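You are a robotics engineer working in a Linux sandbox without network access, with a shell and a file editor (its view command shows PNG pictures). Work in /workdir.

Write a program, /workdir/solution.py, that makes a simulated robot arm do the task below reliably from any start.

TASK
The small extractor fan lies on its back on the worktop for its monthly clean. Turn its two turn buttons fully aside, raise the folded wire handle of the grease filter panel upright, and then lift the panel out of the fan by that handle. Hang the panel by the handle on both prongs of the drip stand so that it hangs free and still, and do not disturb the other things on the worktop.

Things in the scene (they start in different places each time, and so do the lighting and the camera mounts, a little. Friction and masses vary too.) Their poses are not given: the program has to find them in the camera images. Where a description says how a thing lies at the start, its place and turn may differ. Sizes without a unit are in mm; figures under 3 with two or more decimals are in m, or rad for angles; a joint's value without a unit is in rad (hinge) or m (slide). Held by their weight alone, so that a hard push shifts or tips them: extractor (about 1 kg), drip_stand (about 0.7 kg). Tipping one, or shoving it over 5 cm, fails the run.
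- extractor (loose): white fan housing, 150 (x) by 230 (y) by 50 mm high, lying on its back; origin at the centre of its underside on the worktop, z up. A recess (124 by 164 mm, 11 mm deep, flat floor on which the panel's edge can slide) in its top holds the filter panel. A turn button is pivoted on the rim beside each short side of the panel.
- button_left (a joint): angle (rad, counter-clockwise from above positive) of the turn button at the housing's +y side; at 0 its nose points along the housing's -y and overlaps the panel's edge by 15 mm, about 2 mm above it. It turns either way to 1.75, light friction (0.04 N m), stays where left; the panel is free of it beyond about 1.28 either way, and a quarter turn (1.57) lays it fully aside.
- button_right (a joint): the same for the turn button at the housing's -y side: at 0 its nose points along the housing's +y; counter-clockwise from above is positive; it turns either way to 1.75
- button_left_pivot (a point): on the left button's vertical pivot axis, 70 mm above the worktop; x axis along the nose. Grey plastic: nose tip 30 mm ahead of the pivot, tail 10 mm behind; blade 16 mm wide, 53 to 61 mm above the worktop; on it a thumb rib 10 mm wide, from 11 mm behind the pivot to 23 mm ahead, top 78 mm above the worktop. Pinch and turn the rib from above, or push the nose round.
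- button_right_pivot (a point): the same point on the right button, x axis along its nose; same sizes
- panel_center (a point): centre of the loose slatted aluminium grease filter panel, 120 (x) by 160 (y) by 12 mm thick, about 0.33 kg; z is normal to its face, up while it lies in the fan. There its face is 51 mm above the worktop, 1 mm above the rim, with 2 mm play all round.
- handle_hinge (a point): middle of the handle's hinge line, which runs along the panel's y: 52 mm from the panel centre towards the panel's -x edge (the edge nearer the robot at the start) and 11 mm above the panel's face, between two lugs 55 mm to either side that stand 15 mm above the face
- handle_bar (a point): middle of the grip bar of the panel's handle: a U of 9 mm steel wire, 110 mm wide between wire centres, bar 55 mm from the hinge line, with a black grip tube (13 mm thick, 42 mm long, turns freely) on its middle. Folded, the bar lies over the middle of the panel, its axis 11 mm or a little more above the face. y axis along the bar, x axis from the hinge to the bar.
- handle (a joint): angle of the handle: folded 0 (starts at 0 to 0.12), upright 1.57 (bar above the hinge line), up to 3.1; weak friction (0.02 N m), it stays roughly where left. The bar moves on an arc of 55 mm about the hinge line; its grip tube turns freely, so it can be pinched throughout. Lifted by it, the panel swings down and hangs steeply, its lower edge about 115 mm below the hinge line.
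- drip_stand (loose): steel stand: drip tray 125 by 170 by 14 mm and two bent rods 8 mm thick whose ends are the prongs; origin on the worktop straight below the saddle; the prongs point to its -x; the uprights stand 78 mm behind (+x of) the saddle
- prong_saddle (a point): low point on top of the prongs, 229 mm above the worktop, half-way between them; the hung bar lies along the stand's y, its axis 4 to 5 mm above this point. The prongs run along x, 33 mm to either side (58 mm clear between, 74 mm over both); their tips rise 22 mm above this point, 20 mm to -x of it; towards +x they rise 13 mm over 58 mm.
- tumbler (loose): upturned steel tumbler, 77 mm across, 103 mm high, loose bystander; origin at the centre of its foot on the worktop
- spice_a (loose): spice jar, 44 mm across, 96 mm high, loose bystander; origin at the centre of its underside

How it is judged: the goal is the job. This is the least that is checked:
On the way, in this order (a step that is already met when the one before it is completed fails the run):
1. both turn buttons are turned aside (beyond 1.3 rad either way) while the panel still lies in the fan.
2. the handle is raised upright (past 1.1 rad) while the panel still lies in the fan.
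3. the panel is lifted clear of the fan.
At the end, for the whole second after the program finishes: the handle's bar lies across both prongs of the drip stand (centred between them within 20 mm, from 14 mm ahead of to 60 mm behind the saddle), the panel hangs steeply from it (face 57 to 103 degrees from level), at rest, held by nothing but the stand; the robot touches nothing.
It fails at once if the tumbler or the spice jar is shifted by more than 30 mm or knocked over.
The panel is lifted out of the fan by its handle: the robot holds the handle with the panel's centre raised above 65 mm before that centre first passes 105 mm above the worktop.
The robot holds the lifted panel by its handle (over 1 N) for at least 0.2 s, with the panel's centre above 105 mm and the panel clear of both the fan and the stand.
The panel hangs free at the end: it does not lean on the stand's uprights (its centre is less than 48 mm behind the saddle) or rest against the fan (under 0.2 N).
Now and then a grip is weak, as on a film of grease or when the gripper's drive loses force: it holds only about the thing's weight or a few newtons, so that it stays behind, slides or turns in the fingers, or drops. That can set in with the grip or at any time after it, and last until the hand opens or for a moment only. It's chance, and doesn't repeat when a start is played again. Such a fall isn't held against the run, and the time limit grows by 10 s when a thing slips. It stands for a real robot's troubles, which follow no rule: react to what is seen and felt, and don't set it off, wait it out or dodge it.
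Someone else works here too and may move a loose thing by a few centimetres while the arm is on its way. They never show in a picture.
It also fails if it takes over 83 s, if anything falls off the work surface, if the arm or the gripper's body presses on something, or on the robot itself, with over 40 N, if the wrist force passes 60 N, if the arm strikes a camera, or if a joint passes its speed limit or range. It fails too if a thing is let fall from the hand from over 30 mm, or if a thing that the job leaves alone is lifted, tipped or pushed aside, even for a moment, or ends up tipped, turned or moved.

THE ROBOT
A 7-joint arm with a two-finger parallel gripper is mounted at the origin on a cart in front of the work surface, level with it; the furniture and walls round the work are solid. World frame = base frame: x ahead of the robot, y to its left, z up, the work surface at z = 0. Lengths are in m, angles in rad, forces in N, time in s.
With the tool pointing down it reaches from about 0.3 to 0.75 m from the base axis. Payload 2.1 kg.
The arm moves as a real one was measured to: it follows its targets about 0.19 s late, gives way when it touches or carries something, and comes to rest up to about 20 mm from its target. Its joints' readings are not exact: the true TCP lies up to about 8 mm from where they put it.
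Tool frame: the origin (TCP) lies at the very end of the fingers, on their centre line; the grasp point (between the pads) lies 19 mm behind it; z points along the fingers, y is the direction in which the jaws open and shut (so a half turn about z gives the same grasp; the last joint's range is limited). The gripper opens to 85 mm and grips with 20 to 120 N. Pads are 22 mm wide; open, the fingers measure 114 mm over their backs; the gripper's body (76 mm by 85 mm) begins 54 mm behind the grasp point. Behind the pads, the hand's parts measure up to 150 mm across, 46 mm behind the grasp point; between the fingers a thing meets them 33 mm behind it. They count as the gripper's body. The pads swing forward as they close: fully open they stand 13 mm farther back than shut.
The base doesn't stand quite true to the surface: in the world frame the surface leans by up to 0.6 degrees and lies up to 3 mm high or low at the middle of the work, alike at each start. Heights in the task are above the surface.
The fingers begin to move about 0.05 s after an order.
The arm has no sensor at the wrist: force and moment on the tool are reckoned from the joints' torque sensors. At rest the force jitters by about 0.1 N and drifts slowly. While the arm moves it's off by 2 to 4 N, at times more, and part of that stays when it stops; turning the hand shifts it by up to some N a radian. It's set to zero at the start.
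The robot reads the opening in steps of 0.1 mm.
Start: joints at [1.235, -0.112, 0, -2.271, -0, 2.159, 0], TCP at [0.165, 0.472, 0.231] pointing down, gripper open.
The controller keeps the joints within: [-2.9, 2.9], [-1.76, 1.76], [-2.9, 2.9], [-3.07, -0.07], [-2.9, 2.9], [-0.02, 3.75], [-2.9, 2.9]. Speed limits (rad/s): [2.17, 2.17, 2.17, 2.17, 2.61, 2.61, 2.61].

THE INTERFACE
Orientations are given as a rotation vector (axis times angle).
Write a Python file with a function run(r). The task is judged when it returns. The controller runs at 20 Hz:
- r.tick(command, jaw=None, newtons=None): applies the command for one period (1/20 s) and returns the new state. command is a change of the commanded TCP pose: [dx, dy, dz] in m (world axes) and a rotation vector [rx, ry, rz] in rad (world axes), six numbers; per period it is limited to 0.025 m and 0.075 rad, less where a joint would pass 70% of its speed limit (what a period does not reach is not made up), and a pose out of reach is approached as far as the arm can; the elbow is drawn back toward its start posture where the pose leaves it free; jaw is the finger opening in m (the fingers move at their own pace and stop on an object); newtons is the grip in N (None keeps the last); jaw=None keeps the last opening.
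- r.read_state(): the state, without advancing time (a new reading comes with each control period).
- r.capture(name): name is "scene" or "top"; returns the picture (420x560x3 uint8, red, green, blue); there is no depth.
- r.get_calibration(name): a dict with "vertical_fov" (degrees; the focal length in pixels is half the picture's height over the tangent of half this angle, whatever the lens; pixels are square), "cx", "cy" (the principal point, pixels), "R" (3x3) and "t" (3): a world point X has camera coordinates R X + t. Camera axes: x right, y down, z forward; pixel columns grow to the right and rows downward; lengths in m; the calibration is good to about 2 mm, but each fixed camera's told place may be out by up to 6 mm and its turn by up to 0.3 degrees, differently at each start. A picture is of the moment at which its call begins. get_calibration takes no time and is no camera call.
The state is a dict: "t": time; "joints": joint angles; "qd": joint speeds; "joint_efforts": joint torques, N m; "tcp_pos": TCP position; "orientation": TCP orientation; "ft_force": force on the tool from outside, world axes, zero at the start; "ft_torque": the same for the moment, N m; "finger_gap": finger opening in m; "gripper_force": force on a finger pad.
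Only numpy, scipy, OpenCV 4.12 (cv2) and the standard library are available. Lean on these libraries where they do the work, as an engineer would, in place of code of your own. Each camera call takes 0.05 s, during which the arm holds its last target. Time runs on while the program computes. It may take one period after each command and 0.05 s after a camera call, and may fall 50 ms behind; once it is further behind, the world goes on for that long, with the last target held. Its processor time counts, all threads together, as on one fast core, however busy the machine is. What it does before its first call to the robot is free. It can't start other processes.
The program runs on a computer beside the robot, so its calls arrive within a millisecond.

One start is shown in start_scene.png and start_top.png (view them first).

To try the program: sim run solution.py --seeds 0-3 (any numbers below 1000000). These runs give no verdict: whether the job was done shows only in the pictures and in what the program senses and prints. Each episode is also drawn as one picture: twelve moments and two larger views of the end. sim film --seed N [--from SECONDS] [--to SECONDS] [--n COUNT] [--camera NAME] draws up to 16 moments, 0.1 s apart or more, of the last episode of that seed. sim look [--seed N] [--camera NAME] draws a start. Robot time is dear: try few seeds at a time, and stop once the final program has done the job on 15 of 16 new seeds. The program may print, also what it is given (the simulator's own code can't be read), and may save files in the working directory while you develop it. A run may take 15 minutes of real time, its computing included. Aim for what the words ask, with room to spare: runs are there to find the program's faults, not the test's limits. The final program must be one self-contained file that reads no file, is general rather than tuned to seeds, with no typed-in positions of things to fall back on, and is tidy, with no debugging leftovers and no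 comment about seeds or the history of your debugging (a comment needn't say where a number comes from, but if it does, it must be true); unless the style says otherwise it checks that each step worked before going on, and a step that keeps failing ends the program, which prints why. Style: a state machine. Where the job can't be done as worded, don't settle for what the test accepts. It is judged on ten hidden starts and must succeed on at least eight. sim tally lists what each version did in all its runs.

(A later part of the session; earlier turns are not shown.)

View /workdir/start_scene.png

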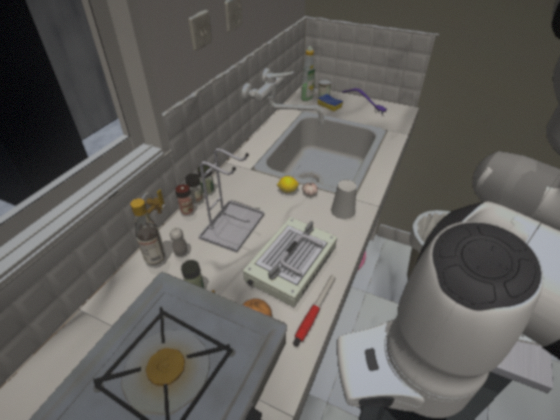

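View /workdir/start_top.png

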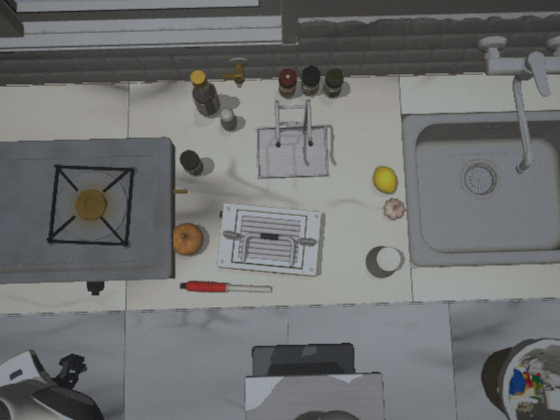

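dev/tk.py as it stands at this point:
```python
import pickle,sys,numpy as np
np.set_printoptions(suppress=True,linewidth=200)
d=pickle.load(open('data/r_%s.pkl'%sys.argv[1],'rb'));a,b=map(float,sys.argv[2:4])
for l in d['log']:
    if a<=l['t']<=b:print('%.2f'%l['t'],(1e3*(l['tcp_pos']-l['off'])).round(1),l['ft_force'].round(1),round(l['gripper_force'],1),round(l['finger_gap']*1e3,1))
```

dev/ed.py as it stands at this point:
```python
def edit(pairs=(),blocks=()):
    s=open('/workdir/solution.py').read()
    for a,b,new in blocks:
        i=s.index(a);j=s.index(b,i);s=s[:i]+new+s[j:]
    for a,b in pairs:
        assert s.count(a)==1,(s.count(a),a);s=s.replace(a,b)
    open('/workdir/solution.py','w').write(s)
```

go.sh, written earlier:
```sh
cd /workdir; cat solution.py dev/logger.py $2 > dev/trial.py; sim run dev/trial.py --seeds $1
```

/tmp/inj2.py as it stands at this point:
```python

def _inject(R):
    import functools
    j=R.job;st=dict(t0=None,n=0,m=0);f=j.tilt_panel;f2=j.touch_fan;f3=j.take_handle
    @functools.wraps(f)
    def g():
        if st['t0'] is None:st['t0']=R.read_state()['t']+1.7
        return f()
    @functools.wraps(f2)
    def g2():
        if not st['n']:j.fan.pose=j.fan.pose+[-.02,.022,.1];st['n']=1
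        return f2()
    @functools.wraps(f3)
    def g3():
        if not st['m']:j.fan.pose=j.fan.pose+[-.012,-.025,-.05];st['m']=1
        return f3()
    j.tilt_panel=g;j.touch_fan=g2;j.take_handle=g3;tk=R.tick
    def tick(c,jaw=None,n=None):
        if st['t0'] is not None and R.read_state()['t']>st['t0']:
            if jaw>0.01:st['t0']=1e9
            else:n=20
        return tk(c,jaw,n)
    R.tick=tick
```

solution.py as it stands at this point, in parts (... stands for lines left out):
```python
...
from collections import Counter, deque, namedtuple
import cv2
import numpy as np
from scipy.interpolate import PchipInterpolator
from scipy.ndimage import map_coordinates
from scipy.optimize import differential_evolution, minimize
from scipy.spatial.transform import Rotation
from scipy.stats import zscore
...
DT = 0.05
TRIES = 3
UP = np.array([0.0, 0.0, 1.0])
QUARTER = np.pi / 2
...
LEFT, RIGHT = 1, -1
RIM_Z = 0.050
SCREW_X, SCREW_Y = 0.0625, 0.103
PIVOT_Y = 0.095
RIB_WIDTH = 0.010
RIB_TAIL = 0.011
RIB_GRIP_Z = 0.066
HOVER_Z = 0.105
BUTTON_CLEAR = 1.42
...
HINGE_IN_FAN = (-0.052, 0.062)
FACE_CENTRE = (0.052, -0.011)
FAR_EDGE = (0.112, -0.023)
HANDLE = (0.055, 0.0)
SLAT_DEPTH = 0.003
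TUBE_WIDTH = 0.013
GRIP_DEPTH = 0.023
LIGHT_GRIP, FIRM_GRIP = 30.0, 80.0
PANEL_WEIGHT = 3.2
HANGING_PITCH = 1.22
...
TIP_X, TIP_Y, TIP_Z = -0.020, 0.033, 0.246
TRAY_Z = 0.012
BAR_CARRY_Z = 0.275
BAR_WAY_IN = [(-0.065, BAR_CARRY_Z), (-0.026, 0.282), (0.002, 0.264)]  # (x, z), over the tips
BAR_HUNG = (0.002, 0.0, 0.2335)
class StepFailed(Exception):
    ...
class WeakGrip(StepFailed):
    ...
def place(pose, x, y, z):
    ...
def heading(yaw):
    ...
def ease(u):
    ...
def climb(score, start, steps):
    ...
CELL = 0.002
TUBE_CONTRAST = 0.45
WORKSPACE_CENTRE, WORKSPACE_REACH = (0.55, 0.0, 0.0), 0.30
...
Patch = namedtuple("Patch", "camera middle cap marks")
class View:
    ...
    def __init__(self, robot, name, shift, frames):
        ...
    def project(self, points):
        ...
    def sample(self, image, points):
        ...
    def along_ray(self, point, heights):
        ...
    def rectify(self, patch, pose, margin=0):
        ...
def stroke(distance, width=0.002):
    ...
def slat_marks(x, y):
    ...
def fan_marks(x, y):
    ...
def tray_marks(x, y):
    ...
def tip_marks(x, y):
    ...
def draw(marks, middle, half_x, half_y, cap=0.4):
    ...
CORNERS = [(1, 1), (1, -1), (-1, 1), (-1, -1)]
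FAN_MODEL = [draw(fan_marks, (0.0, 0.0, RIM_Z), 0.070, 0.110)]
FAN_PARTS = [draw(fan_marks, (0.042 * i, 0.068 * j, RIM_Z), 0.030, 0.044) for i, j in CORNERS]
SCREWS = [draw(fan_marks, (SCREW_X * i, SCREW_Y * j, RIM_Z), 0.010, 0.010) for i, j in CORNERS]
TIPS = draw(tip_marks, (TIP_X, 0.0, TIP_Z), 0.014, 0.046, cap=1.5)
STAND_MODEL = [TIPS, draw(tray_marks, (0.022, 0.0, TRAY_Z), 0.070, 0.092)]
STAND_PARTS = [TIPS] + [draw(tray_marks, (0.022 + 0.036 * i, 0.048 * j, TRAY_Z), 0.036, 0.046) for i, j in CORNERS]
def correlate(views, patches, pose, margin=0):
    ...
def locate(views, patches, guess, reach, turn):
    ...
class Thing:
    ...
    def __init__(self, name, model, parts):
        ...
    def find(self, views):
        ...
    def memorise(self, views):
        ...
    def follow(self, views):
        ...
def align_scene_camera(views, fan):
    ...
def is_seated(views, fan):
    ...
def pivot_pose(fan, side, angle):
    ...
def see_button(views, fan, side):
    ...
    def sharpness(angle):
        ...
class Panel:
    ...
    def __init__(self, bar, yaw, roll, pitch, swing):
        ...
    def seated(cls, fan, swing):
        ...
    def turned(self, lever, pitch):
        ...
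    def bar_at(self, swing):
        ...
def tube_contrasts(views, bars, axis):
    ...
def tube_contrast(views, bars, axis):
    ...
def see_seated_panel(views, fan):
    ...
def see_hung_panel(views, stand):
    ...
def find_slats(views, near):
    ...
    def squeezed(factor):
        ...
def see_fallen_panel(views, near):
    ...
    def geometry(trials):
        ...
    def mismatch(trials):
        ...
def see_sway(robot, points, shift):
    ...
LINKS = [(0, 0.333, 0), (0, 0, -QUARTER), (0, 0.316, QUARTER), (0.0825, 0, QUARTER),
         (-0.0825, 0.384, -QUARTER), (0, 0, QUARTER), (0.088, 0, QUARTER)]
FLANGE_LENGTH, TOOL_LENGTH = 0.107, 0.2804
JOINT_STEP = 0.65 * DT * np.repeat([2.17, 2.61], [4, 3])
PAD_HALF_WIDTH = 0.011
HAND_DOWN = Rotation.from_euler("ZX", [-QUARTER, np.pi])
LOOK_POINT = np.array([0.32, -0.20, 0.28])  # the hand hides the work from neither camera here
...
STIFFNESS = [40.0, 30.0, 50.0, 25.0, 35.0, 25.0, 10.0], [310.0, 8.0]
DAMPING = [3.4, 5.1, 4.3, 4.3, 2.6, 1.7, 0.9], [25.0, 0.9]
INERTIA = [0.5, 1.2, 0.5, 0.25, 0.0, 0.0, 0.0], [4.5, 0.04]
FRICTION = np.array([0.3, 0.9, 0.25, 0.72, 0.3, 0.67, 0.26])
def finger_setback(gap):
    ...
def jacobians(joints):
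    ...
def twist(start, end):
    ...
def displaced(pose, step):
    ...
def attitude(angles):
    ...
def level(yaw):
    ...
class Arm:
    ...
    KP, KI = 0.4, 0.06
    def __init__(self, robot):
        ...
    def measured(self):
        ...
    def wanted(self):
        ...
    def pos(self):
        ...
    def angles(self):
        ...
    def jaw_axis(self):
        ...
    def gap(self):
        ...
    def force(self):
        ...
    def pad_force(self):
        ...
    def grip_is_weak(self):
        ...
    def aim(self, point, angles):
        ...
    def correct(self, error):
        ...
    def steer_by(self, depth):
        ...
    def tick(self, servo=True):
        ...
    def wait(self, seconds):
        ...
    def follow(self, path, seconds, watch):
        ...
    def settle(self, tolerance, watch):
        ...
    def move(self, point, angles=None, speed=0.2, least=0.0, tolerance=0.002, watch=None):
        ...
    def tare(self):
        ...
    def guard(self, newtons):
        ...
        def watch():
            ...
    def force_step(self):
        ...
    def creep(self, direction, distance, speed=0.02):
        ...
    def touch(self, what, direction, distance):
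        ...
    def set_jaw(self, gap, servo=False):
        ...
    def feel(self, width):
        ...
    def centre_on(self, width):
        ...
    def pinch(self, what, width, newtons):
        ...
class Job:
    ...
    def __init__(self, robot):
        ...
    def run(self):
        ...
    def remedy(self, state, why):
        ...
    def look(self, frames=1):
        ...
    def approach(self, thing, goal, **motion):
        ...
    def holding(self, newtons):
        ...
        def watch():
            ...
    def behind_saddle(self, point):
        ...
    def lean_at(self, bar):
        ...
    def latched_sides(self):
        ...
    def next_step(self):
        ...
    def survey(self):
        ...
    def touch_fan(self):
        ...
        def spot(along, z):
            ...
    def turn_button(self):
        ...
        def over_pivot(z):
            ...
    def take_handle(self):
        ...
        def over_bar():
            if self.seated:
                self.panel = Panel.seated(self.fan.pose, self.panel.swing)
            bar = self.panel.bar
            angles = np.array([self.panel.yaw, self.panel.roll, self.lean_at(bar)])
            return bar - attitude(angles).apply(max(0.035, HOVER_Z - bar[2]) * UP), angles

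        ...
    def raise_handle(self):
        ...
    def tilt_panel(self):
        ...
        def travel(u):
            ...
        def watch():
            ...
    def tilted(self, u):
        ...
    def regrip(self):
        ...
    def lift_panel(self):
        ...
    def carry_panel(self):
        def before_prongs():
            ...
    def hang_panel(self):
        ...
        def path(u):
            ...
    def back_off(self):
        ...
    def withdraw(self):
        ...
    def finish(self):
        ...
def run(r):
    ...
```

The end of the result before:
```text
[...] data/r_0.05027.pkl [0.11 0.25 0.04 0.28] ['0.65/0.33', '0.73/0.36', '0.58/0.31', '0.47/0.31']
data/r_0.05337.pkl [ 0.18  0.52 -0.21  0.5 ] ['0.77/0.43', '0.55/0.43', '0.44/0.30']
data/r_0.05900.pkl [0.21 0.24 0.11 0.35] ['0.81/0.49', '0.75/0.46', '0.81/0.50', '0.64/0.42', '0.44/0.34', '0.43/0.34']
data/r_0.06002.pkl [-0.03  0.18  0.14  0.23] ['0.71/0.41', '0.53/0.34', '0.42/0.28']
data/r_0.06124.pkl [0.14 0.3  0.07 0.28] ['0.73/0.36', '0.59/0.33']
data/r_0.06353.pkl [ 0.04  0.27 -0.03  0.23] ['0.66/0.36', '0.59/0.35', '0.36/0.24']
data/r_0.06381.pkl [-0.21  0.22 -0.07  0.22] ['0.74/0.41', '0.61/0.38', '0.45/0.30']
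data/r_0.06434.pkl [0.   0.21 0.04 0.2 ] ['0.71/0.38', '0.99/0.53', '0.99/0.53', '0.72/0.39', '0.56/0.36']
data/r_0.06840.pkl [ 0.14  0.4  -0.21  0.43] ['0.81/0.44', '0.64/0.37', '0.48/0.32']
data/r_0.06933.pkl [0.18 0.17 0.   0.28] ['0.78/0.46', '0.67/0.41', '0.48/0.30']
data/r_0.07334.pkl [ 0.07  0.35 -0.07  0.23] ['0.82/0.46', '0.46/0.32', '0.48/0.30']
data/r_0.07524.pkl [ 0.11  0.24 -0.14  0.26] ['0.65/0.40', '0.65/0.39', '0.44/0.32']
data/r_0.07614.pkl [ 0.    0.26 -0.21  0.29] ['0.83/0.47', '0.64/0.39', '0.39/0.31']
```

```bash
cd /workdir; python3 dev/tk.py 0.05900 35.2 37 | awk 'NR%4==0'; cat > /tmp/e.py <<'E'
import sys;sys.path.insert(0,'dev')
from ed import edit
edit(pairs=[('max(0.035, HOVER_Z - bar[2])','max(0.035, HOVER_Z + 0.035 - bar[2])')])
E
python3 /tmp/e.py; sed -i 's/^        return tk(c,jaw,n)/        s=tk(c,jaw,n)\n        return dict(s,gripper_force=3.0) if n==20 and st["t0"] is not None and st["t0"]<R.read_state()["t"] else s/; s/j.touch_fan=g2;//' /tmp/inj2.py; sh dev/go.sh 17 /tmp/inj2.py | sed -n '1,2p;/take_h/,$p'; cp solution.py dev/with_dbg.py; grep -v '#DBG' dev/with_dbg.py > solution.py; cat solution.py
```

```text
35.37 [485.   90.9 153.7] [-2.2  6.3 -2.1] 77.8 10.7
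35.57 [497.1  86.2 166.7] [-2.8  8.  -2.1] 77.8 10.7
35.77 [510.4  81.9 175.7] [-2.7  8.1 -2.7] 77.8 10.7
35.97 [522.1  78.6 180.8] [-1.9  7.8 -2.2] 77.7 10.7
36.17 [530.4  76.  183.4] [-0.7  8.4 -2.9] 77.7 10.7
36.37 [535.   74.5 184.5] [-1.4  8.6 -3. ] 77.7 10.7
36.57 [536.5  74.1 184.7] [-1.3  8.7 -3.1] 77.7 10.7
36.77 [536.8  74.1 184.9] [-1.5  8.8 -3.6] 77.7 10.7
36.97 [538.4  73.9 191.9] [-1.7  8.3 -3.9] 77.7 10.7
seed 17: ran (54.16 s, 0.66 s of it while the program computed)
  peaks (forces smoothed over 0.04 s; joint_speed as a share of its limit): {'wrist_N': 6.48, 'joint_speed': 0.62}
     23.9 s take_handle
      track fan [0.0122 0.0249 0.0497] 0.60
      the fan has moved by [0.012 0.025 0.05 ]
      track fan [-0.0004  0.0003 -0.0066] 0.52
      face [ 0.4673 -0.0142  0.0497]
      feel 0.0151 0.98 0.5
      centre [-0.0006  0.     -0.0013]
      pinch 0.011696 30.3
     31.8 s raise_handle
      pinch 0.010608 77.9
     34.5 s tilt_panel
      track stand [0. 0. 0.] 1.00
      failed: the grip on the handle has gone weak
     36.2 s regrip
      pinch 0.010608 77.9
     38.2 s tilt_panel
      track stand [0. 0. 0.] 1.00
     40.8 s lift_panel
     42.1 s carry_panel
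      track stand [0.0003 0.0001 0.0027] 0.65
     44.2 s hang_panel
      seat off [0.0011 0.0001 0.0035]
     48.7 s withdraw
     51.9 s survey
      track stand [ 0.0001  0.0002 -0.0027] 0.56
      hung? 0.9
      the bar lies on the prongs, 6 mm behind the saddle and 0 mm off centre
     52.2 s finish
      the panel hangs still on the stand (sway 0.02 pixels)
    end 52.8583
seed 17 drawn, picture: /workdir/pics/film_37_17.png
1 run
"""Take the grease filter out of the extractor fan and hang it on the drip stand.

All poses are kept in the frame of the top camera, with heights above the worktop.
The arm's offset from that frame is measured by touching the fan.
Lengths are in m, angles in rad, forces in N.
"""
from collections import Counter, deque, namedtuple

import cv2
import numpy as np
from scipy.interpolate import PchipInterpolator
from scipy.ndimage import map_coordinates
from scipy.optimize import differential_evolution, minimize
from scipy.spatial.transform import Rotation
from scipy.stats import zscore

cv2.setNumThreads(1)

DT = 0.05
TRIES = 3
UP = np.array([0.0, 0.0, 1.0])
QUARTER = np.pi / 2

# Fan and turn buttons.
LEFT, RIGHT = 1, -1
RIM_Z = 0.050
SCREW_X, SCREW_Y = 0.0625, 0.103
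PIVOT_Y = 0.095
RIB_WIDTH = 0.010
RIB_TAIL = 0.011
RIB_GRIP_Z = 0.066
HOVER_Z = 0.105
BUTTON_CLEAR = 1.42

# Panel and handle; pairs are (along, normal to) the panel's face, from the hinge line.
HINGE_IN_FAN = (-0.052, 0.062)
FACE_CENTRE = (0.052, -0.011)
FAR_EDGE = (0.112, -0.023)
HANDLE = (0.055, 0.0)
SLAT_DEPTH = 0.003
TUBE_WIDTH = 0.013
GRIP_DEPTH = 0.023
LIGHT_GRIP, FIRM_GRIP = 30.0, 80.0
PANEL_WEIGHT = 3.2
HANGING_PITCH = 1.22

# Drip stand.
TIP_X, TIP_Y, TIP_Z = -0.020, 0.033, 0.246
TRAY_Z = 0.012
BAR_CARRY_Z = 0.275
BAR_WAY_IN = [(-0.065, BAR_CARRY_Z), (-0.026, 0.282), (0.002, 0.264)]  # (x, z), over the tips
BAR_HUNG = (0.002, 0.0, 0.2335)


class StepFailed(Exception):
    """A step's check did not pass."""


class WeakGrip(StepFailed):
    """The fingers still hold the handle, but with little force."""


def place(pose, x, y, z):
    """The point (x, y, z) of a thing that stands at pose (x, y, yaw)."""
    c, s = np.cos(pose[2]), np.sin(pose[2])
    return np.stack(np.broadcast_arrays(pose[0] + c * x - s * y, pose[1] + s * x + c * y, z), -1)


def heading(yaw):
    return np.array([np.cos(yaw), np.sin(yaw), 0.0])


def ease(u):
    """Minimum-jerk progress from 0 to 1."""
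    u = np.clip(u, 0.0, 1.0)
    return u ** 3 * (10 - 15 * u + 6 * u * u)


def climb(score, start, steps):
    """The local maximum of score near start, and its value."""
    start, steps = np.asarray(start, float), np.asarray(steps)
    simplex = np.vstack([np.zeros(len(start)), np.eye(len(start))])
    best = minimize(lambda u: -score(start + u * steps), simplex[0], method="Nelder-Mead",
                    options=dict(initial_simplex=simplex, xatol=0.05, fatol=1e-3, maxfev=120))
    return start + best.x * steps, -best.fun


# ---------------------------------------------------------------- vision

CELL = 0.002
TUBE_CONTRAST = 0.45
WORKSPACE_CENTRE, WORKSPACE_REACH = (0.55, 0.0, 0.0), 0.30

# A level patch of dark marks on a thing, as one camera should see it.
Patch = namedtuple("Patch", "camera middle cap marks")


class View:
    """One picture with its geometry. `dark` tells how much darker than its surroundings
    a small feature is, which depends little on the lighting and on broad shadows."""

    def __init__(self, robot, name, shift, frames):
        cal = robot.get_calibration(name)
        self.grey = np.mean([cv2.cvtColor(robot.capture(name), cv2.COLOR_RGB2GRAY)
                             for _ in range(frames)], axis=0, dtype=np.float32)
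        self.log = np.log(self.grey + 8)
        disc = cv2.getStructuringElement(cv2.MORPH_ELLIPSE, (9, 9))
        self.dark = cv2.morphologyEx(self.log, cv2.MORPH_BLACKHAT, disc)
        f = self.grey.shape[0] / 2 / np.tan(np.radians(cal["vertical_fov"]) / 2)
        rotation = np.asarray(cal["R"])
        self.lens = np.array([[f, 0, cal["cx"]], [0, f, cal["cy"]], [0, 0, 1]]) @ rotation
        self.centre = shift - rotation.T @ np.asarray(cal["t"])

    def project(self, points):
        rays = (points - self.centre) @ self.lens.T
        return rays[..., :2] / rays[..., 2:]

    def sample(self, image, points):
        pixels = self.project(points)
        return map_coordinates(image, [pixels[..., 1], pixels[..., 0]], order=1)

    def along_ray(self, point, heights):
        """The points at the given heights that this camera cannot tell from point."""
        ray = point - self.centre
        return self.centre + np.multiply.outer((heights - self.centre[2]) / ray[2], ray)

    def rectify(self, patch, pose, margin=0):
        """The dark marks where patch would be on a thing at pose, with margin cells all round."""
        rows, columns = np.add(patch.marks.shape, 2 * margin)
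        x, y, z = patch.middle
        corner = place(pose, x - rows // 2 * CELL, y - columns // 2 * CELL, z)
        plane = np.c_[heading(pose[2] + QUARTER) * CELL, heading(pose[2]) * CELL, corner - self.centre]
        return np.minimum(patch.cap, cv2.warpPerspective(self.dark, self.lens @ plane, (columns, rows),
                                                         flags=cv2.INTER_LINEAR | cv2.WARP_INVERSE_MAP))


def stroke(distance, width=0.002):
    return np.exp(-0.5 * (distance / width) ** 2).astype(np.float32)


def slat_marks(x, y):
    pitch = 0.0121
    return stroke((x + pitch / 2) % pitch - pitch / 2) * (abs(x - 0.005) < 0.047) * (abs(y) < 0.068)


def fan_marks(x, y):
    """The gap round the panel, the four screws and the panel's slats."""
    return (stroke(np.maximum(abs(x) - 0.061, abs(y) - 0.081))
            + stroke(np.hypot(abs(x) - SCREW_X, abs(y) - SCREW_Y), 0.003) + slat_marks(x, y))


def tray_marks(x, y):
    return stroke(np.maximum(abs(x - 0.0225) - 0.0615, abs(y) - 0.083))


def tip_marks(x, y):
    return stroke(np.hypot(x - TIP_X, abs(y) - TIP_Y), 0.0035)


def draw(marks, middle, half_x, half_y, cap=0.4):
    nx, ny = round(half_x / CELL), round(half_y / CELL)
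    x, y = np.mgrid[-nx:nx + 1, -ny:ny + 1] * CELL
    return Patch("top", middle, cap, marks(middle[0] + x, middle[1] + y))


CORNERS = [(1, 1), (1, -1), (-1, 1), (-1, -1)]
FAN_MODEL = [draw(fan_marks, (0.0, 0.0, RIM_Z), 0.070, 0.110)]
FAN_PARTS = [draw(fan_marks, (0.042 * i, 0.068 * j, RIM_Z), 0.030, 0.044) for i, j in CORNERS]
SCREWS = [draw(fan_marks, (SCREW_X * i, SCREW_Y * j, RIM_Z), 0.010, 0.010) for i, j in CORNERS]
TIPS = draw(tip_marks, (TIP_X, 0.0, TIP_Z), 0.014, 0.046, cap=1.5)
STAND_MODEL = [TIPS, draw(tray_marks, (0.022, 0.0, TRAY_Z), 0.070, 0.092)]
STAND_PARTS = [TIPS] + [draw(tray_marks, (0.022 + 0.036 * i, 0.048 * j, TRAY_Z), 0.036, 0.046) for i, j in CORNERS]


def correlate(views, patches, pose, margin=0):
    """The patches' r.m.s. correlation with the pictures, for each shift of pose by up to margin cells."""
    maps = [cv2.matchTemplate(views[patch.camera].rectify(patch, pose, margin), patch.marks, cv2.TM_CCOEFF_NORMED)
            for patch in patches]
    return np.sqrt(np.mean(np.maximum(maps, 0.0) ** 2, axis=0))


def locate(views, patches, guess, reach, turn):
    """The pose within reach and turn of guess where the patches fit best, and how well they do."""
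    margin, steps = round(reach / CELL), round(turn / 0.05)
    peaks = []
    for yaw in guess[2] + 0.05 * np.arange(-steps, steps + 1):
        pose = (guess[0], guess[1], yaw)
        _, score, _, (column, row) = cv2.minMaxLoc(correlate(views, patches, pose, margin))
        peaks.append((score, *place(pose, (row - margin) * CELL, (column - margin) * CELL, yaw)))
    return climb(lambda pose: correlate(views, patches, pose).item(), max(peaks)[1:], (0.001, 0.001, 0.015))


class Thing:
    """A thing on the worktop: found by its model, then followed by how its parts looked in both cameras."""

    def __init__(self, name, model, parts):
        self.name, self.model, self.parts = name, model, parts
        self.pose = self.looks = None

    def find(self, views):
        pose, score = locate(views, self.model, WORKSPACE_CENTRE, WORKSPACE_REACH, 0.8)
        if score < 0.4:
            raise StepFailed(f"the {self.name} is not in sight (match {score:.2f})")
        print(f"  {self.name} at {pose.round(3)} (match {score:.2f})")
        self.pose = pose

    def memorise(self, views):
        self.looks = [part._replace(camera=camera, marks=view.rectify(part, self.pose))
                      for camera, view in views.items() for part in self.parts]

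    def follow(self, views):
        """Bring the pose up to date, though the arm may hide part of the thing; tell whether it moved."""
        pose, score = locate(views, self.looks, self.pose, 0.07, 0.3)
        change = pose - self.pose
        moved = np.hypot(*change[:2]) > 0.003 or abs(change[2]) > 0.03
        if moved:
            if score < 0.3:
                raise StepFailed(f"lost sight of the {self.name} (match {score:.2f})")
            print(f"  the {self.name} has moved by {change.round(3)}")
        self.pose = pose
        return moved


def align_scene_camera(views, fan):
    """Shift the scene camera so that it sees the fan's screws where the top camera does."""
    seen, score = locate(views, [screw._replace(camera="scene") for screw in SCREWS], fan, 0.03, 0.0)
    if score < 0.45:
        raise StepFailed(f"the cameras do not agree on the fan (match {score:.2f})")
    shift = np.append((fan - seen)[:2], 0.0)
    views["scene"].centre += shift
    return shift


def is_seated(views, fan):
    """Whether the panel lies in the fan's recess, square between the four screws."""
    pose, score = locate(views, FAN_MODEL, fan, 0.06, 0.3)
    return score > 0.5 and correlate(views, SCREWS, pose).item() > 0.6


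def pivot_pose(fan, side, angle):
    """A button's pose, x along its nose."""
    return place(fan, 0.0, side * PIVOT_Y, fan[2] - side * QUARTER + angle)


def see_button(views, fan, side):
    """A button's angle: the direction along which the edges of its rib and blade line up."""
    along, across = np.mgrid[-0.004:0.0241:0.001, -0.009:0.0091:0.001]

    def sharpness(angle):
        strip = views["top"].sample(views["top"].log, place(pivot_pose(fan, side, angle), along, across, 0.072))
        return np.sum(np.tanh(np.diff(strip, axis=1) / 0.05).mean(0) ** 2)

    return max(np.linspace(-1.75, 1.75, 101), key=sharpness)


class Panel:
    """Where the panel and its handle are. Pitch is the dip of the far edge and swing the handle's
    elevation, both from the level direction yaw; roll is the slope of the hinge line."""

    def __init__(self, bar, yaw, roll, pitch, swing):
        self.bar, self.yaw, self.roll, self.pitch, self.swing = bar, yaw, roll, pitch, swing
        self.ahead, self.across, self.up = Rotation.from_euler("ZX", [yaw, roll]).as_matrix().T
        self.hinge = bar - self.turned(HANDLE, -swing)

    @classmethod
    def seated(cls, fan, swing):
        x, z = np.add(HINGE_IN_FAN, HANDLE[0] * np.array([np.cos(swing), np.sin(swing)]))
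        return cls(place(fan, x, 0.0, z), fan[2], 0.0, 0.0, swing)

    def turned(self, lever, pitch):
        """The vector of a lever (along, normal) from the hinge line, dipped by pitch."""
        c, s = np.cos(pitch), np.sin(pitch)
        return (np.multiply.outer(c * lever[0] + s * lever[1], self.ahead)
                + np.multiply.outer(c * lever[1] - s * lever[0], self.up))

    def bar_at(self, swing):
        return self.hinge + self.turned(HANDLE, -swing)


def tube_contrasts(views, bars, axis):
    """For each camera and each place of the bar: how much darker the grip tube is than the wire
    at its ends and than the ground beside it."""
    tube = np.mgrid[-0.018:0.0181:0.004, -0.004:0.0041:0.004].reshape(2, -1).T
    wire = np.mgrid[0.025:0.0341:0.003, -0.001:0.0011:0.002].reshape(2, -1).T
    ground = np.mgrid[-0.016:0.0161:0.008, -0.011:0.0111:0.022].reshape(2, -1).T
    contrasts = []
    for view in views.values():
        sideways = np.cross(axis, bars - view.centre)
        frames = np.stack(np.broadcast_arrays(axis, sideways / np.linalg.norm(sideways, axis=1, keepdims=True)), 1)
        black, left, right, beside = (view.sample(view.log, bars[:, None] + part @ frames).mean(1)
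                                      for part in (tube, wire, -wire, ground))
        contrasts.append((np.minimum(left, right) + left + right + 2 * beside) / 5 - black)
    return np.maximum(contrasts, 0.0)


def tube_contrast(views, bars, axis):
    """High only where both cameras see the tube."""
    return np.sqrt(tube_contrasts(views, bars, axis).prod(0))


def see_seated_panel(views, fan):
    swings = np.arange(0.0, 3.1, 0.02)
    folded = Panel.seated(fan, 0.0)
    contrast = tube_contrast(views, folded.bar_at(swings), folded.across)
    if contrast.max() < TUBE_CONTRAST:
        raise StepFailed("the handle's grip tube is not in sight")
    return Panel.seated(fan, swings[contrast.argmax()])


def see_hung_panel(views, stand):
    """The panel, if its bar lies across the prongs."""
    shifts = np.mgrid[-0.008:0.0301:0.002, -0.014:0.0141:0.002, -0.004:0.0101:0.002].reshape(3, -1).T
    bars = place(stand, *(shifts + BAR_HUNG).T)
    contrast = tube_contrast(views, bars, heading(stand[2] + QUARTER))
    if contrast.max() < TUBE_CONTRAST:
        return None
    x, y, _ = 1000 * (shifts[contrast.argmax()] + BAR_HUNG)
    print(f"  the bar lies on the prongs, {x:.0f} mm behind the saddle and {abs(y):.0f} mm off centre")
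    return Panel(bars[contrast.argmax()], stand[2], 0.0, HANGING_PITCH, QUARTER)


def find_slats(views, near):
    """The pose at which the top camera sees the panel's slats, foreshortened by any slope."""
< truncated lines 367-690 >
...andle -> raise_handle -> tilt_panel
    -> lift_panel -> carry_panel -> hang_panel -> withdraw -> survey -> finish

    A state that fails its check leads to regrip or back_off while the panel is in the hand,
    and otherwise to withdraw and survey, which picks up from what it sees."""

    def __init__(self, robot):
        self.robot = robot
        self.arm = Arm(robot)
        self.fan = Thing("fan", FAN_MODEL, FAN_PARTS)
        self.stand = Thing("stand", STAND_MODEL, STAND_PARTS)
        self.shifts = {"top": np.zeros(3), "scene": np.zeros(3)}
        self.buttons = {}  # their angles, by side
        self.calibrated = False
        self.panel, self.seated = None, True
        self.tilt_path, self.tilt_share = None, 0.0
        self.last_held = None  # where the hand last bore the panel

    def run(self):
        failures = Counter()
        state = self.survey
        while state:
            print(f"{self.robot.read_state()['t']:5.1f} s {state.__name__}")
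            try:
                state = state()
            except StepFailed as why:
                failures[state] += 1
                if failures[state] == TRIES:
                    print(f"giving up, {state.__name__} keeps failing: {why}")
                    return
                print(f"  failed: {why}")
                self.arm.aim(self.arm.pos, self.arm.angles)
                state = self.remedy(state, why)

    def remedy(self, state, why):
        if state in (self.survey, self.finish):
            return self.survey
        if isinstance(why, WeakGrip):
            return self.regrip
        aloft = state in (self.lift_panel, self.carry_panel, self.hang_panel, self.back_off)
        return self.back_off if aloft and self.arm.gap > TUBE_WIDTH / 2 else self.withdraw

    def look(self, frames=1):
        return {name: View(self.robot, name, shift, frames) for name, shift in self.shifts.items()}

    def approach(self, thing, goal, **motion):
        """Go to goal() -> (point, yaw), and again if the thing was moved in the meantime."""
        for _ in range(TRIES):
            self.arm.move(*goal(), tolerance=0.004, **motion)
            self.arm.tick(servo=False)
            thing.follow(self.look())
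            if np.linalg.norm(goal()[0] - self.arm.target) < 0.004:
                return
        raise StepFailed(f"the {thing.name} does not stay put")

    def holding(self, newtons):
        """A watch for the handle slipping out and for the panel catching on something."""
        guard = self.arm.guard(newtons)

        def watch():
            if self.arm.gap < TUBE_WIDTH / 2:
                raise StepFailed("the handle slipped out of the fingers")
            if self.arm.load:
                self.last_held = self.arm.pos
            guard()
        return watch

    def behind_saddle(self, point):
        return (point - place(self.stand.pose, 0.0, 0.0, 0.0)) @ heading(self.stand.pose[2])

    def lean_at(self, bar):
        """The lean that keeps the knuckles and the wrist clear of the prongs while the bar is below them."""
        return np.interp(self.behind_saddle(bar), [-0.115, -0.04], [0.0, 0.55])

    def latched_sides(self):
        return [side for side, angle in self.buttons.items() if abs(angle) < BUTTON_CLEAR]

    def next_step(self):
        if not self.calibrated:
            return self.touch_fan
        return self.turn_button if self.latched_sides() else self.take_handle

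    def survey(self):
        """Find everything while the arm is out of the way, and decide what is left to do."""
        views = self.look(frames=2)
        if self.last_held is None:
            self.stand.find(views)
            self.fan.find(views)
            self.shifts["scene"] += align_scene_camera(views, self.fan.pose)
            self.stand.memorise(views)
        else:
            self.stand.follow(views)
            hung = see_hung_panel(views, self.stand.pose)
            if hung:
                self.panel = hung
                return self.finish
            self.seated = is_seated(views, self.fan.pose)
            if not self.seated:
                self.panel = see_fallen_panel(views, self.last_held)
                return self.take_handle
            self.fan.find(views)
        self.fan.memorise(views)
        self.buttons = {side: see_button(views, self.fan.pose, side) for side in (RIGHT, LEFT)}
        self.panel = see_seated_panel(views, self.fan.pose)
        return self.next_step()

    def touch_fan(self):
        """Measure the arm's offset on the rim and on the side and the tail of a button's rib."""
        arm, side, angle = self.arm, RIGHT, self.buttons[RIGHT]
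        arm.correct(-arm.offset)

        def spot(along, z):
            return place(pivot_pose(self.fan.pose, side, angle), along, 0.0, z)

        arm.jaw = 0.056
        self.approach(self.fan, lambda: (spot(0.0, HOVER_Z + 0.01), level(self.fan.pose[2] + angle)))
        nose = heading(pivot_pose(self.fan.pose, side, angle)[2])
        across = np.cross(UP, nose)

        arm.move(spot(0.0, RIM_Z + 0.012), level(self.fan.pose[2] + angle), speed=0.1, tolerance=0.003)
        rim = arm.touch("fan's rim", -UP, 0.032)
        arm.correct(UP * (rim[2] + finger_setback(arm.gap) - RIM_Z))

        arm.move(spot(0.003, RIB_GRIP_Z), speed=0.1)
        rib = arm.feel(RIB_WIDTH)
        arm.correct(across * ((rib - spot(0.0, 0.0)) @ across))

        behind = -RIB_TAIL - PAD_HALF_WIDTH
        arm.jaw += 0.008
        arm.move(spot(behind - 0.019, RIB_GRIP_Z), speed=0.1)
        arm.set_jaw(0.001, servo=True)
        tail = arm.touch("rib's tail", nose, 0.04)
        arm.correct(nose * ((tail - spot(behind, 0.0)) @ nose))
        arm.move(spot(behind - 0.002, RIB_GRIP_Z))
        arm.set_jaw(0.022, servo=True)
        arm.tick(servo=False)
        if self.fan.follow(self.look()):
            raise StepFailed("the fan moved while it was being touched")
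        if np.any(np.abs(arm.offset) > (0.022, 0.022, 0.011)):
            raise StepFailed(f"touch and sight disagree by {arm.offset.round(3)}")
        print(f"  the arm's offset is {arm.offset.round(4)}")
        self.calibrated = True
        return self.next_step()

    def turn_button(self):
        """Pinch the next button's rib over its pivot and turn it a quarter turn."""
        arm, side = self.arm, self.latched_sides()[0]
        angle = self.buttons[side]

        def over_pivot(z):
            return place(self.fan.pose, 0.0, side * PIVOT_Y, z), level(self.fan.pose[2] + angle)

        if np.linalg.norm(arm.pos - over_pivot(RIB_GRIP_Z)[0]) > 0.035:
            arm.jaw = 0.028
            self.approach(self.fan, lambda: over_pivot(HOVER_Z))
        arm.move(*over_pivot(RIB_GRIP_Z), speed=0.08, tolerance=0.001)
        arm.centre_on(RIB_WIDTH)
        arm.pinch("button's rib", RIB_WIDTH, LIGHT_GRIP)
        arm.move(arm.target, level(self.fan.pose[2] + QUARTER))

        # Jaws still shut to the rib's width lie flat on it, so the button's angle is the hand's.
        reached = arm.angles[0] - self.fan.pose[2]
        if abs(arm.gap - RIB_WIDTH) > 0.002 or abs(reached - QUARTER) > 0.1:
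            raise StepFailed("the button did not follow the hand")
        print(f"  turned to {reached:.2f} rad")
        self.buttons[side] = reached
        arm.set_jaw(0.024)
        arm.move(np.append(arm.target[:2], HOVER_Z), tolerance=0.01)
        return self.next_step()

    def take_handle(self):
        """Straddle the grip tube as deep as what lies under it allows, and pinch it."""
        arm = self.arm

        def over_bar():
            if self.seated:
                self.panel = Panel.seated(self.fan.pose, self.panel.swing)
            bar = self.panel.bar
            angles = np.array([self.panel.yaw, self.panel.roll, self.lean_at(bar)])
            return bar - attitude(angles).apply(max(0.035, HOVER_Z + 0.035 - bar[2]) * UP), angles

        arm.jaw = 0.030
        if self.seated:
            self.approach(self.fan, over_bar)
        else:
            point, angles = over_bar()
            if angles[2] > 0.0:
                arm.move(point + 0.02 * UP - 0.05 * heading(self.stand.pose[2]), angles, tolerance=0.01)
            arm.move(point, angles, tolerance=0.004)
        bar, angles = self.panel.bar, over_bar()[1]
        inwards = attitude(angles).apply(UP)
        arm.move(bar - 0.002 * inwards, angles, speed=0.08)
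        # A fallen handle may lie over the fan's rim, which must stay out of the jaws.
        room = GRIP_DEPTH if self.seated else np.clip(bar[2] - RIM_Z - 0.002, 0.007, GRIP_DEPTH)
        if arm.creep(inwards, room + 0.002):
            arm.move(arm.target - 0.0025 * inwards, tolerance=0.0015)
        depth = (arm.pos - bar) @ inwards
        if depth < 0.002:
            raise StepFailed("there is no room for the fingers round the grip tube")
        arm.centre_on(TUBE_WIDTH)
        folded = self.panel.swing < QUARTER - 0.2
        arm.pinch("grip tube", TUBE_WIDTH, LIGHT_GRIP if folded else FIRM_GRIP)
        arm.steer_by(depth)
        return self.raise_handle if folded else self.tilt_panel

    def raise_handle(self):
        """Swing the handle up. From half-way the jaws only guide the tube, which then
        rises to the middle of the pads without pulling on the panel."""
        arm, panel = self.arm, self.panel
        miss, angles = arm.target - panel.bar, arm.target_angles
        arc = max(QUARTER / 2 - panel.swing, 0.0)
        watch = self.holding(10.0)
        arm.follow(lambda u: (panel.bar_at(panel.swing + u * arc) + miss, angles), 0.3 + 1.2 * arc, watch)
        arm.settle(0.003, watch)
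        arm.set_jaw(TUBE_WIDTH + 0.004)
        arm.steer_by(GRIP_DEPTH)
        self.panel = Panel(panel.bar_at(QUARTER), panel.yaw, panel.roll, panel.pitch, QUARTER)
        arm.move(self.panel.bar + miss, speed=0.06)
        arm.pinch("raised handle", TUBE_WIDTH, FIRM_GRIP)
        return self.tilt_panel

    def tilt_panel(self):
        """Draw the panel up about its far edge to the slope at which it will hang. It then leaves
        without a swing, and if it slips meanwhile it falls back to where it lay."""
        arm, panel = self.arm, self.panel
        self.stand.follow(self.look())
        start, start_angles = arm.target, arm.target_angles
        tilt = max(HANGING_PITCH - panel.pitch, 0.0)

        def travel(u):
            return (panel.bar_at(panel.swing + u * (QUARTER - panel.swing)) - panel.bar
                    + panel.turned(FAR_EDGE, panel.pitch) - panel.turned(FAR_EDGE, panel.pitch + u * tilt))

        # The edge slides back a little, and as much more as keeps the bar ahead of the prongs.
        slide = max(0.015, self.behind_saddle(start + travel(1.0)) - BAR_WAY_IN[0][0]) * heading(self.stand.pose[2])
        turn = np.array([panel.yaw, 0.0, self.lean_at(start + travel(1.0) - slide)]) - start_angles
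        self.tilt_path = lambda u: (start + travel(u) - u ** 1.5 * slide, start_angles + u * turn)
        holding = self.holding(9.0 + 7.0 * np.linalg.norm(turn))

        def watch():
            holding()
            if arm.grip_is_weak:
                raise WeakGrip("the grip on the handle has gone weak")

        arm.follow(self.tilted, 0.8 + 13.0 * np.linalg.norm(travel(1.0)), watch)
        return self.lift_panel

    def tilted(self, u):
        """The hand's pose at share u of the tilt; the hand bears more of the panel as it goes."""
        self.tilt_share = u
        self.arm.load = PANEL_WEIGHT * (1 + u) / 2
        return self.tilt_path(u)

    def regrip(self):
        """Lay the panel back down before a weak grip has to bear all of it, and grip afresh."""
        arm, share = self.arm, self.tilt_share
        arm.aim(*self.tilt_path(share))
        arm.follow(lambda u: self.tilted(share * (1 - u)), 0.4 + 1.4 * share, self.holding(12.0))
        arm.load = 0.0
        arm.settle(0.002, self.holding(12.0))
        arm.set_jaw(TUBE_WIDTH + 0.012)
        arm.pinch("raised handle", TUBE_WIDTH, FIRM_GRIP)
        return self.tilt_panel

    def lift_panel(self):
        arm = self.arm
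        arm.move(np.append(arm.target[:2], BAR_CARRY_Z), speed=0.09, tolerance=0.005, watch=self.holding(8.0))
        return self.carry_panel

    def carry_panel(self):
        def before_prongs():
            x, z = BAR_WAY_IN[0]
            return place(self.stand.pose, x, 0.0, z), level(self.stand.pose[2])

        self.approach(self.stand, before_prongs, speed=0.08, least=1.6, watch=self.holding(10.0))
        return self.hang_panel

    def hang_panel(self):
        """Thread the handle over the prongs' tips, lower it until they bear it, and let go."""
        arm, stand = self.arm, self.stand.pose
        xs, zs = np.transpose(BAR_WAY_IN)
        height = PchipInterpolator(xs, zs)
        miss, askew = arm.target - place(stand, xs[0], 0.0, zs[0]), arm.target_angles - level(stand[2])

        def path(u):
            x = xs[0] + u * (xs[-1] - xs[0])
            return place(stand, x, 0.0, height(x)) + (1 - u) * miss, level(stand[2]) + (1 - u) * askew

        watch = self.holding(6.5)
        arm.follow(path, 2.0, watch)
        arm.settle(0.002, watch)
        contact = arm.touch("prongs", -UP, zs[-1] - BAR_HUNG[2] + 0.016)
        arm.load = 0.0
        arm.wait(0.4)
        for gap in np.linspace(TUBE_WIDTH, 0.026, 7):
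            arm.jaw = gap
            arm.tick(servo=False)
        return self.withdraw

    def back_off(self):
        """Having met something with the hanging panel, keep hold of it and draw back for another try."""
        arm = self.arm
        back = max(0.01, self.behind_saddle(arm.target) - BAR_WAY_IN[0][0]) * heading(self.stand.pose[2])
        arm.move(np.append(arm.target[:2], BAR_CARRY_Z), speed=0.06, tolerance=0.005, watch=self.holding(12.0))
        arm.move(arm.target - back, least=1.6, tolerance=0.005, watch=self.holding(12.0))
        return self.carry_panel

    def withdraw(self):
        """Let go and get out of the cameras' way."""
        arm = self.arm
        arm.load = 0.0
        arm.steer_by(0.0)
        arm.set_jaw(max(arm.gap, 0.03))
        arm.tare()
        outwards = attitude(arm.target_angles).apply(-UP)
        arm.move(arm.target + np.clip(LOOK_POINT[2] - arm.target[2], 0.0, 0.08) * outwards, speed=0.15, tolerance=0.01)
        arm.move(LOOK_POINT, level(0.0), speed=0.25, tolerance=0.02)
        arm.wait(0.1)
        return self.survey

    def finish(self):
        """Wait until the hung panel is still."""
        panel = self.panel
        edge = panel.hinge + panel.turned((np.linspace(0.0, 0.11, 5), -0.017), panel.pitch) + 0.08 * panel.across
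        for _ in range(8):
            sway = see_sway(self.robot, edge, self.shifts["scene"])
            if sway < 0.15:
                print(f"  the panel hangs still on the stand (sway {sway:.2f} pixels)")
                return None
        raise StepFailed("the panel keeps swinging")


def run(r):
    Job(r).run()
```

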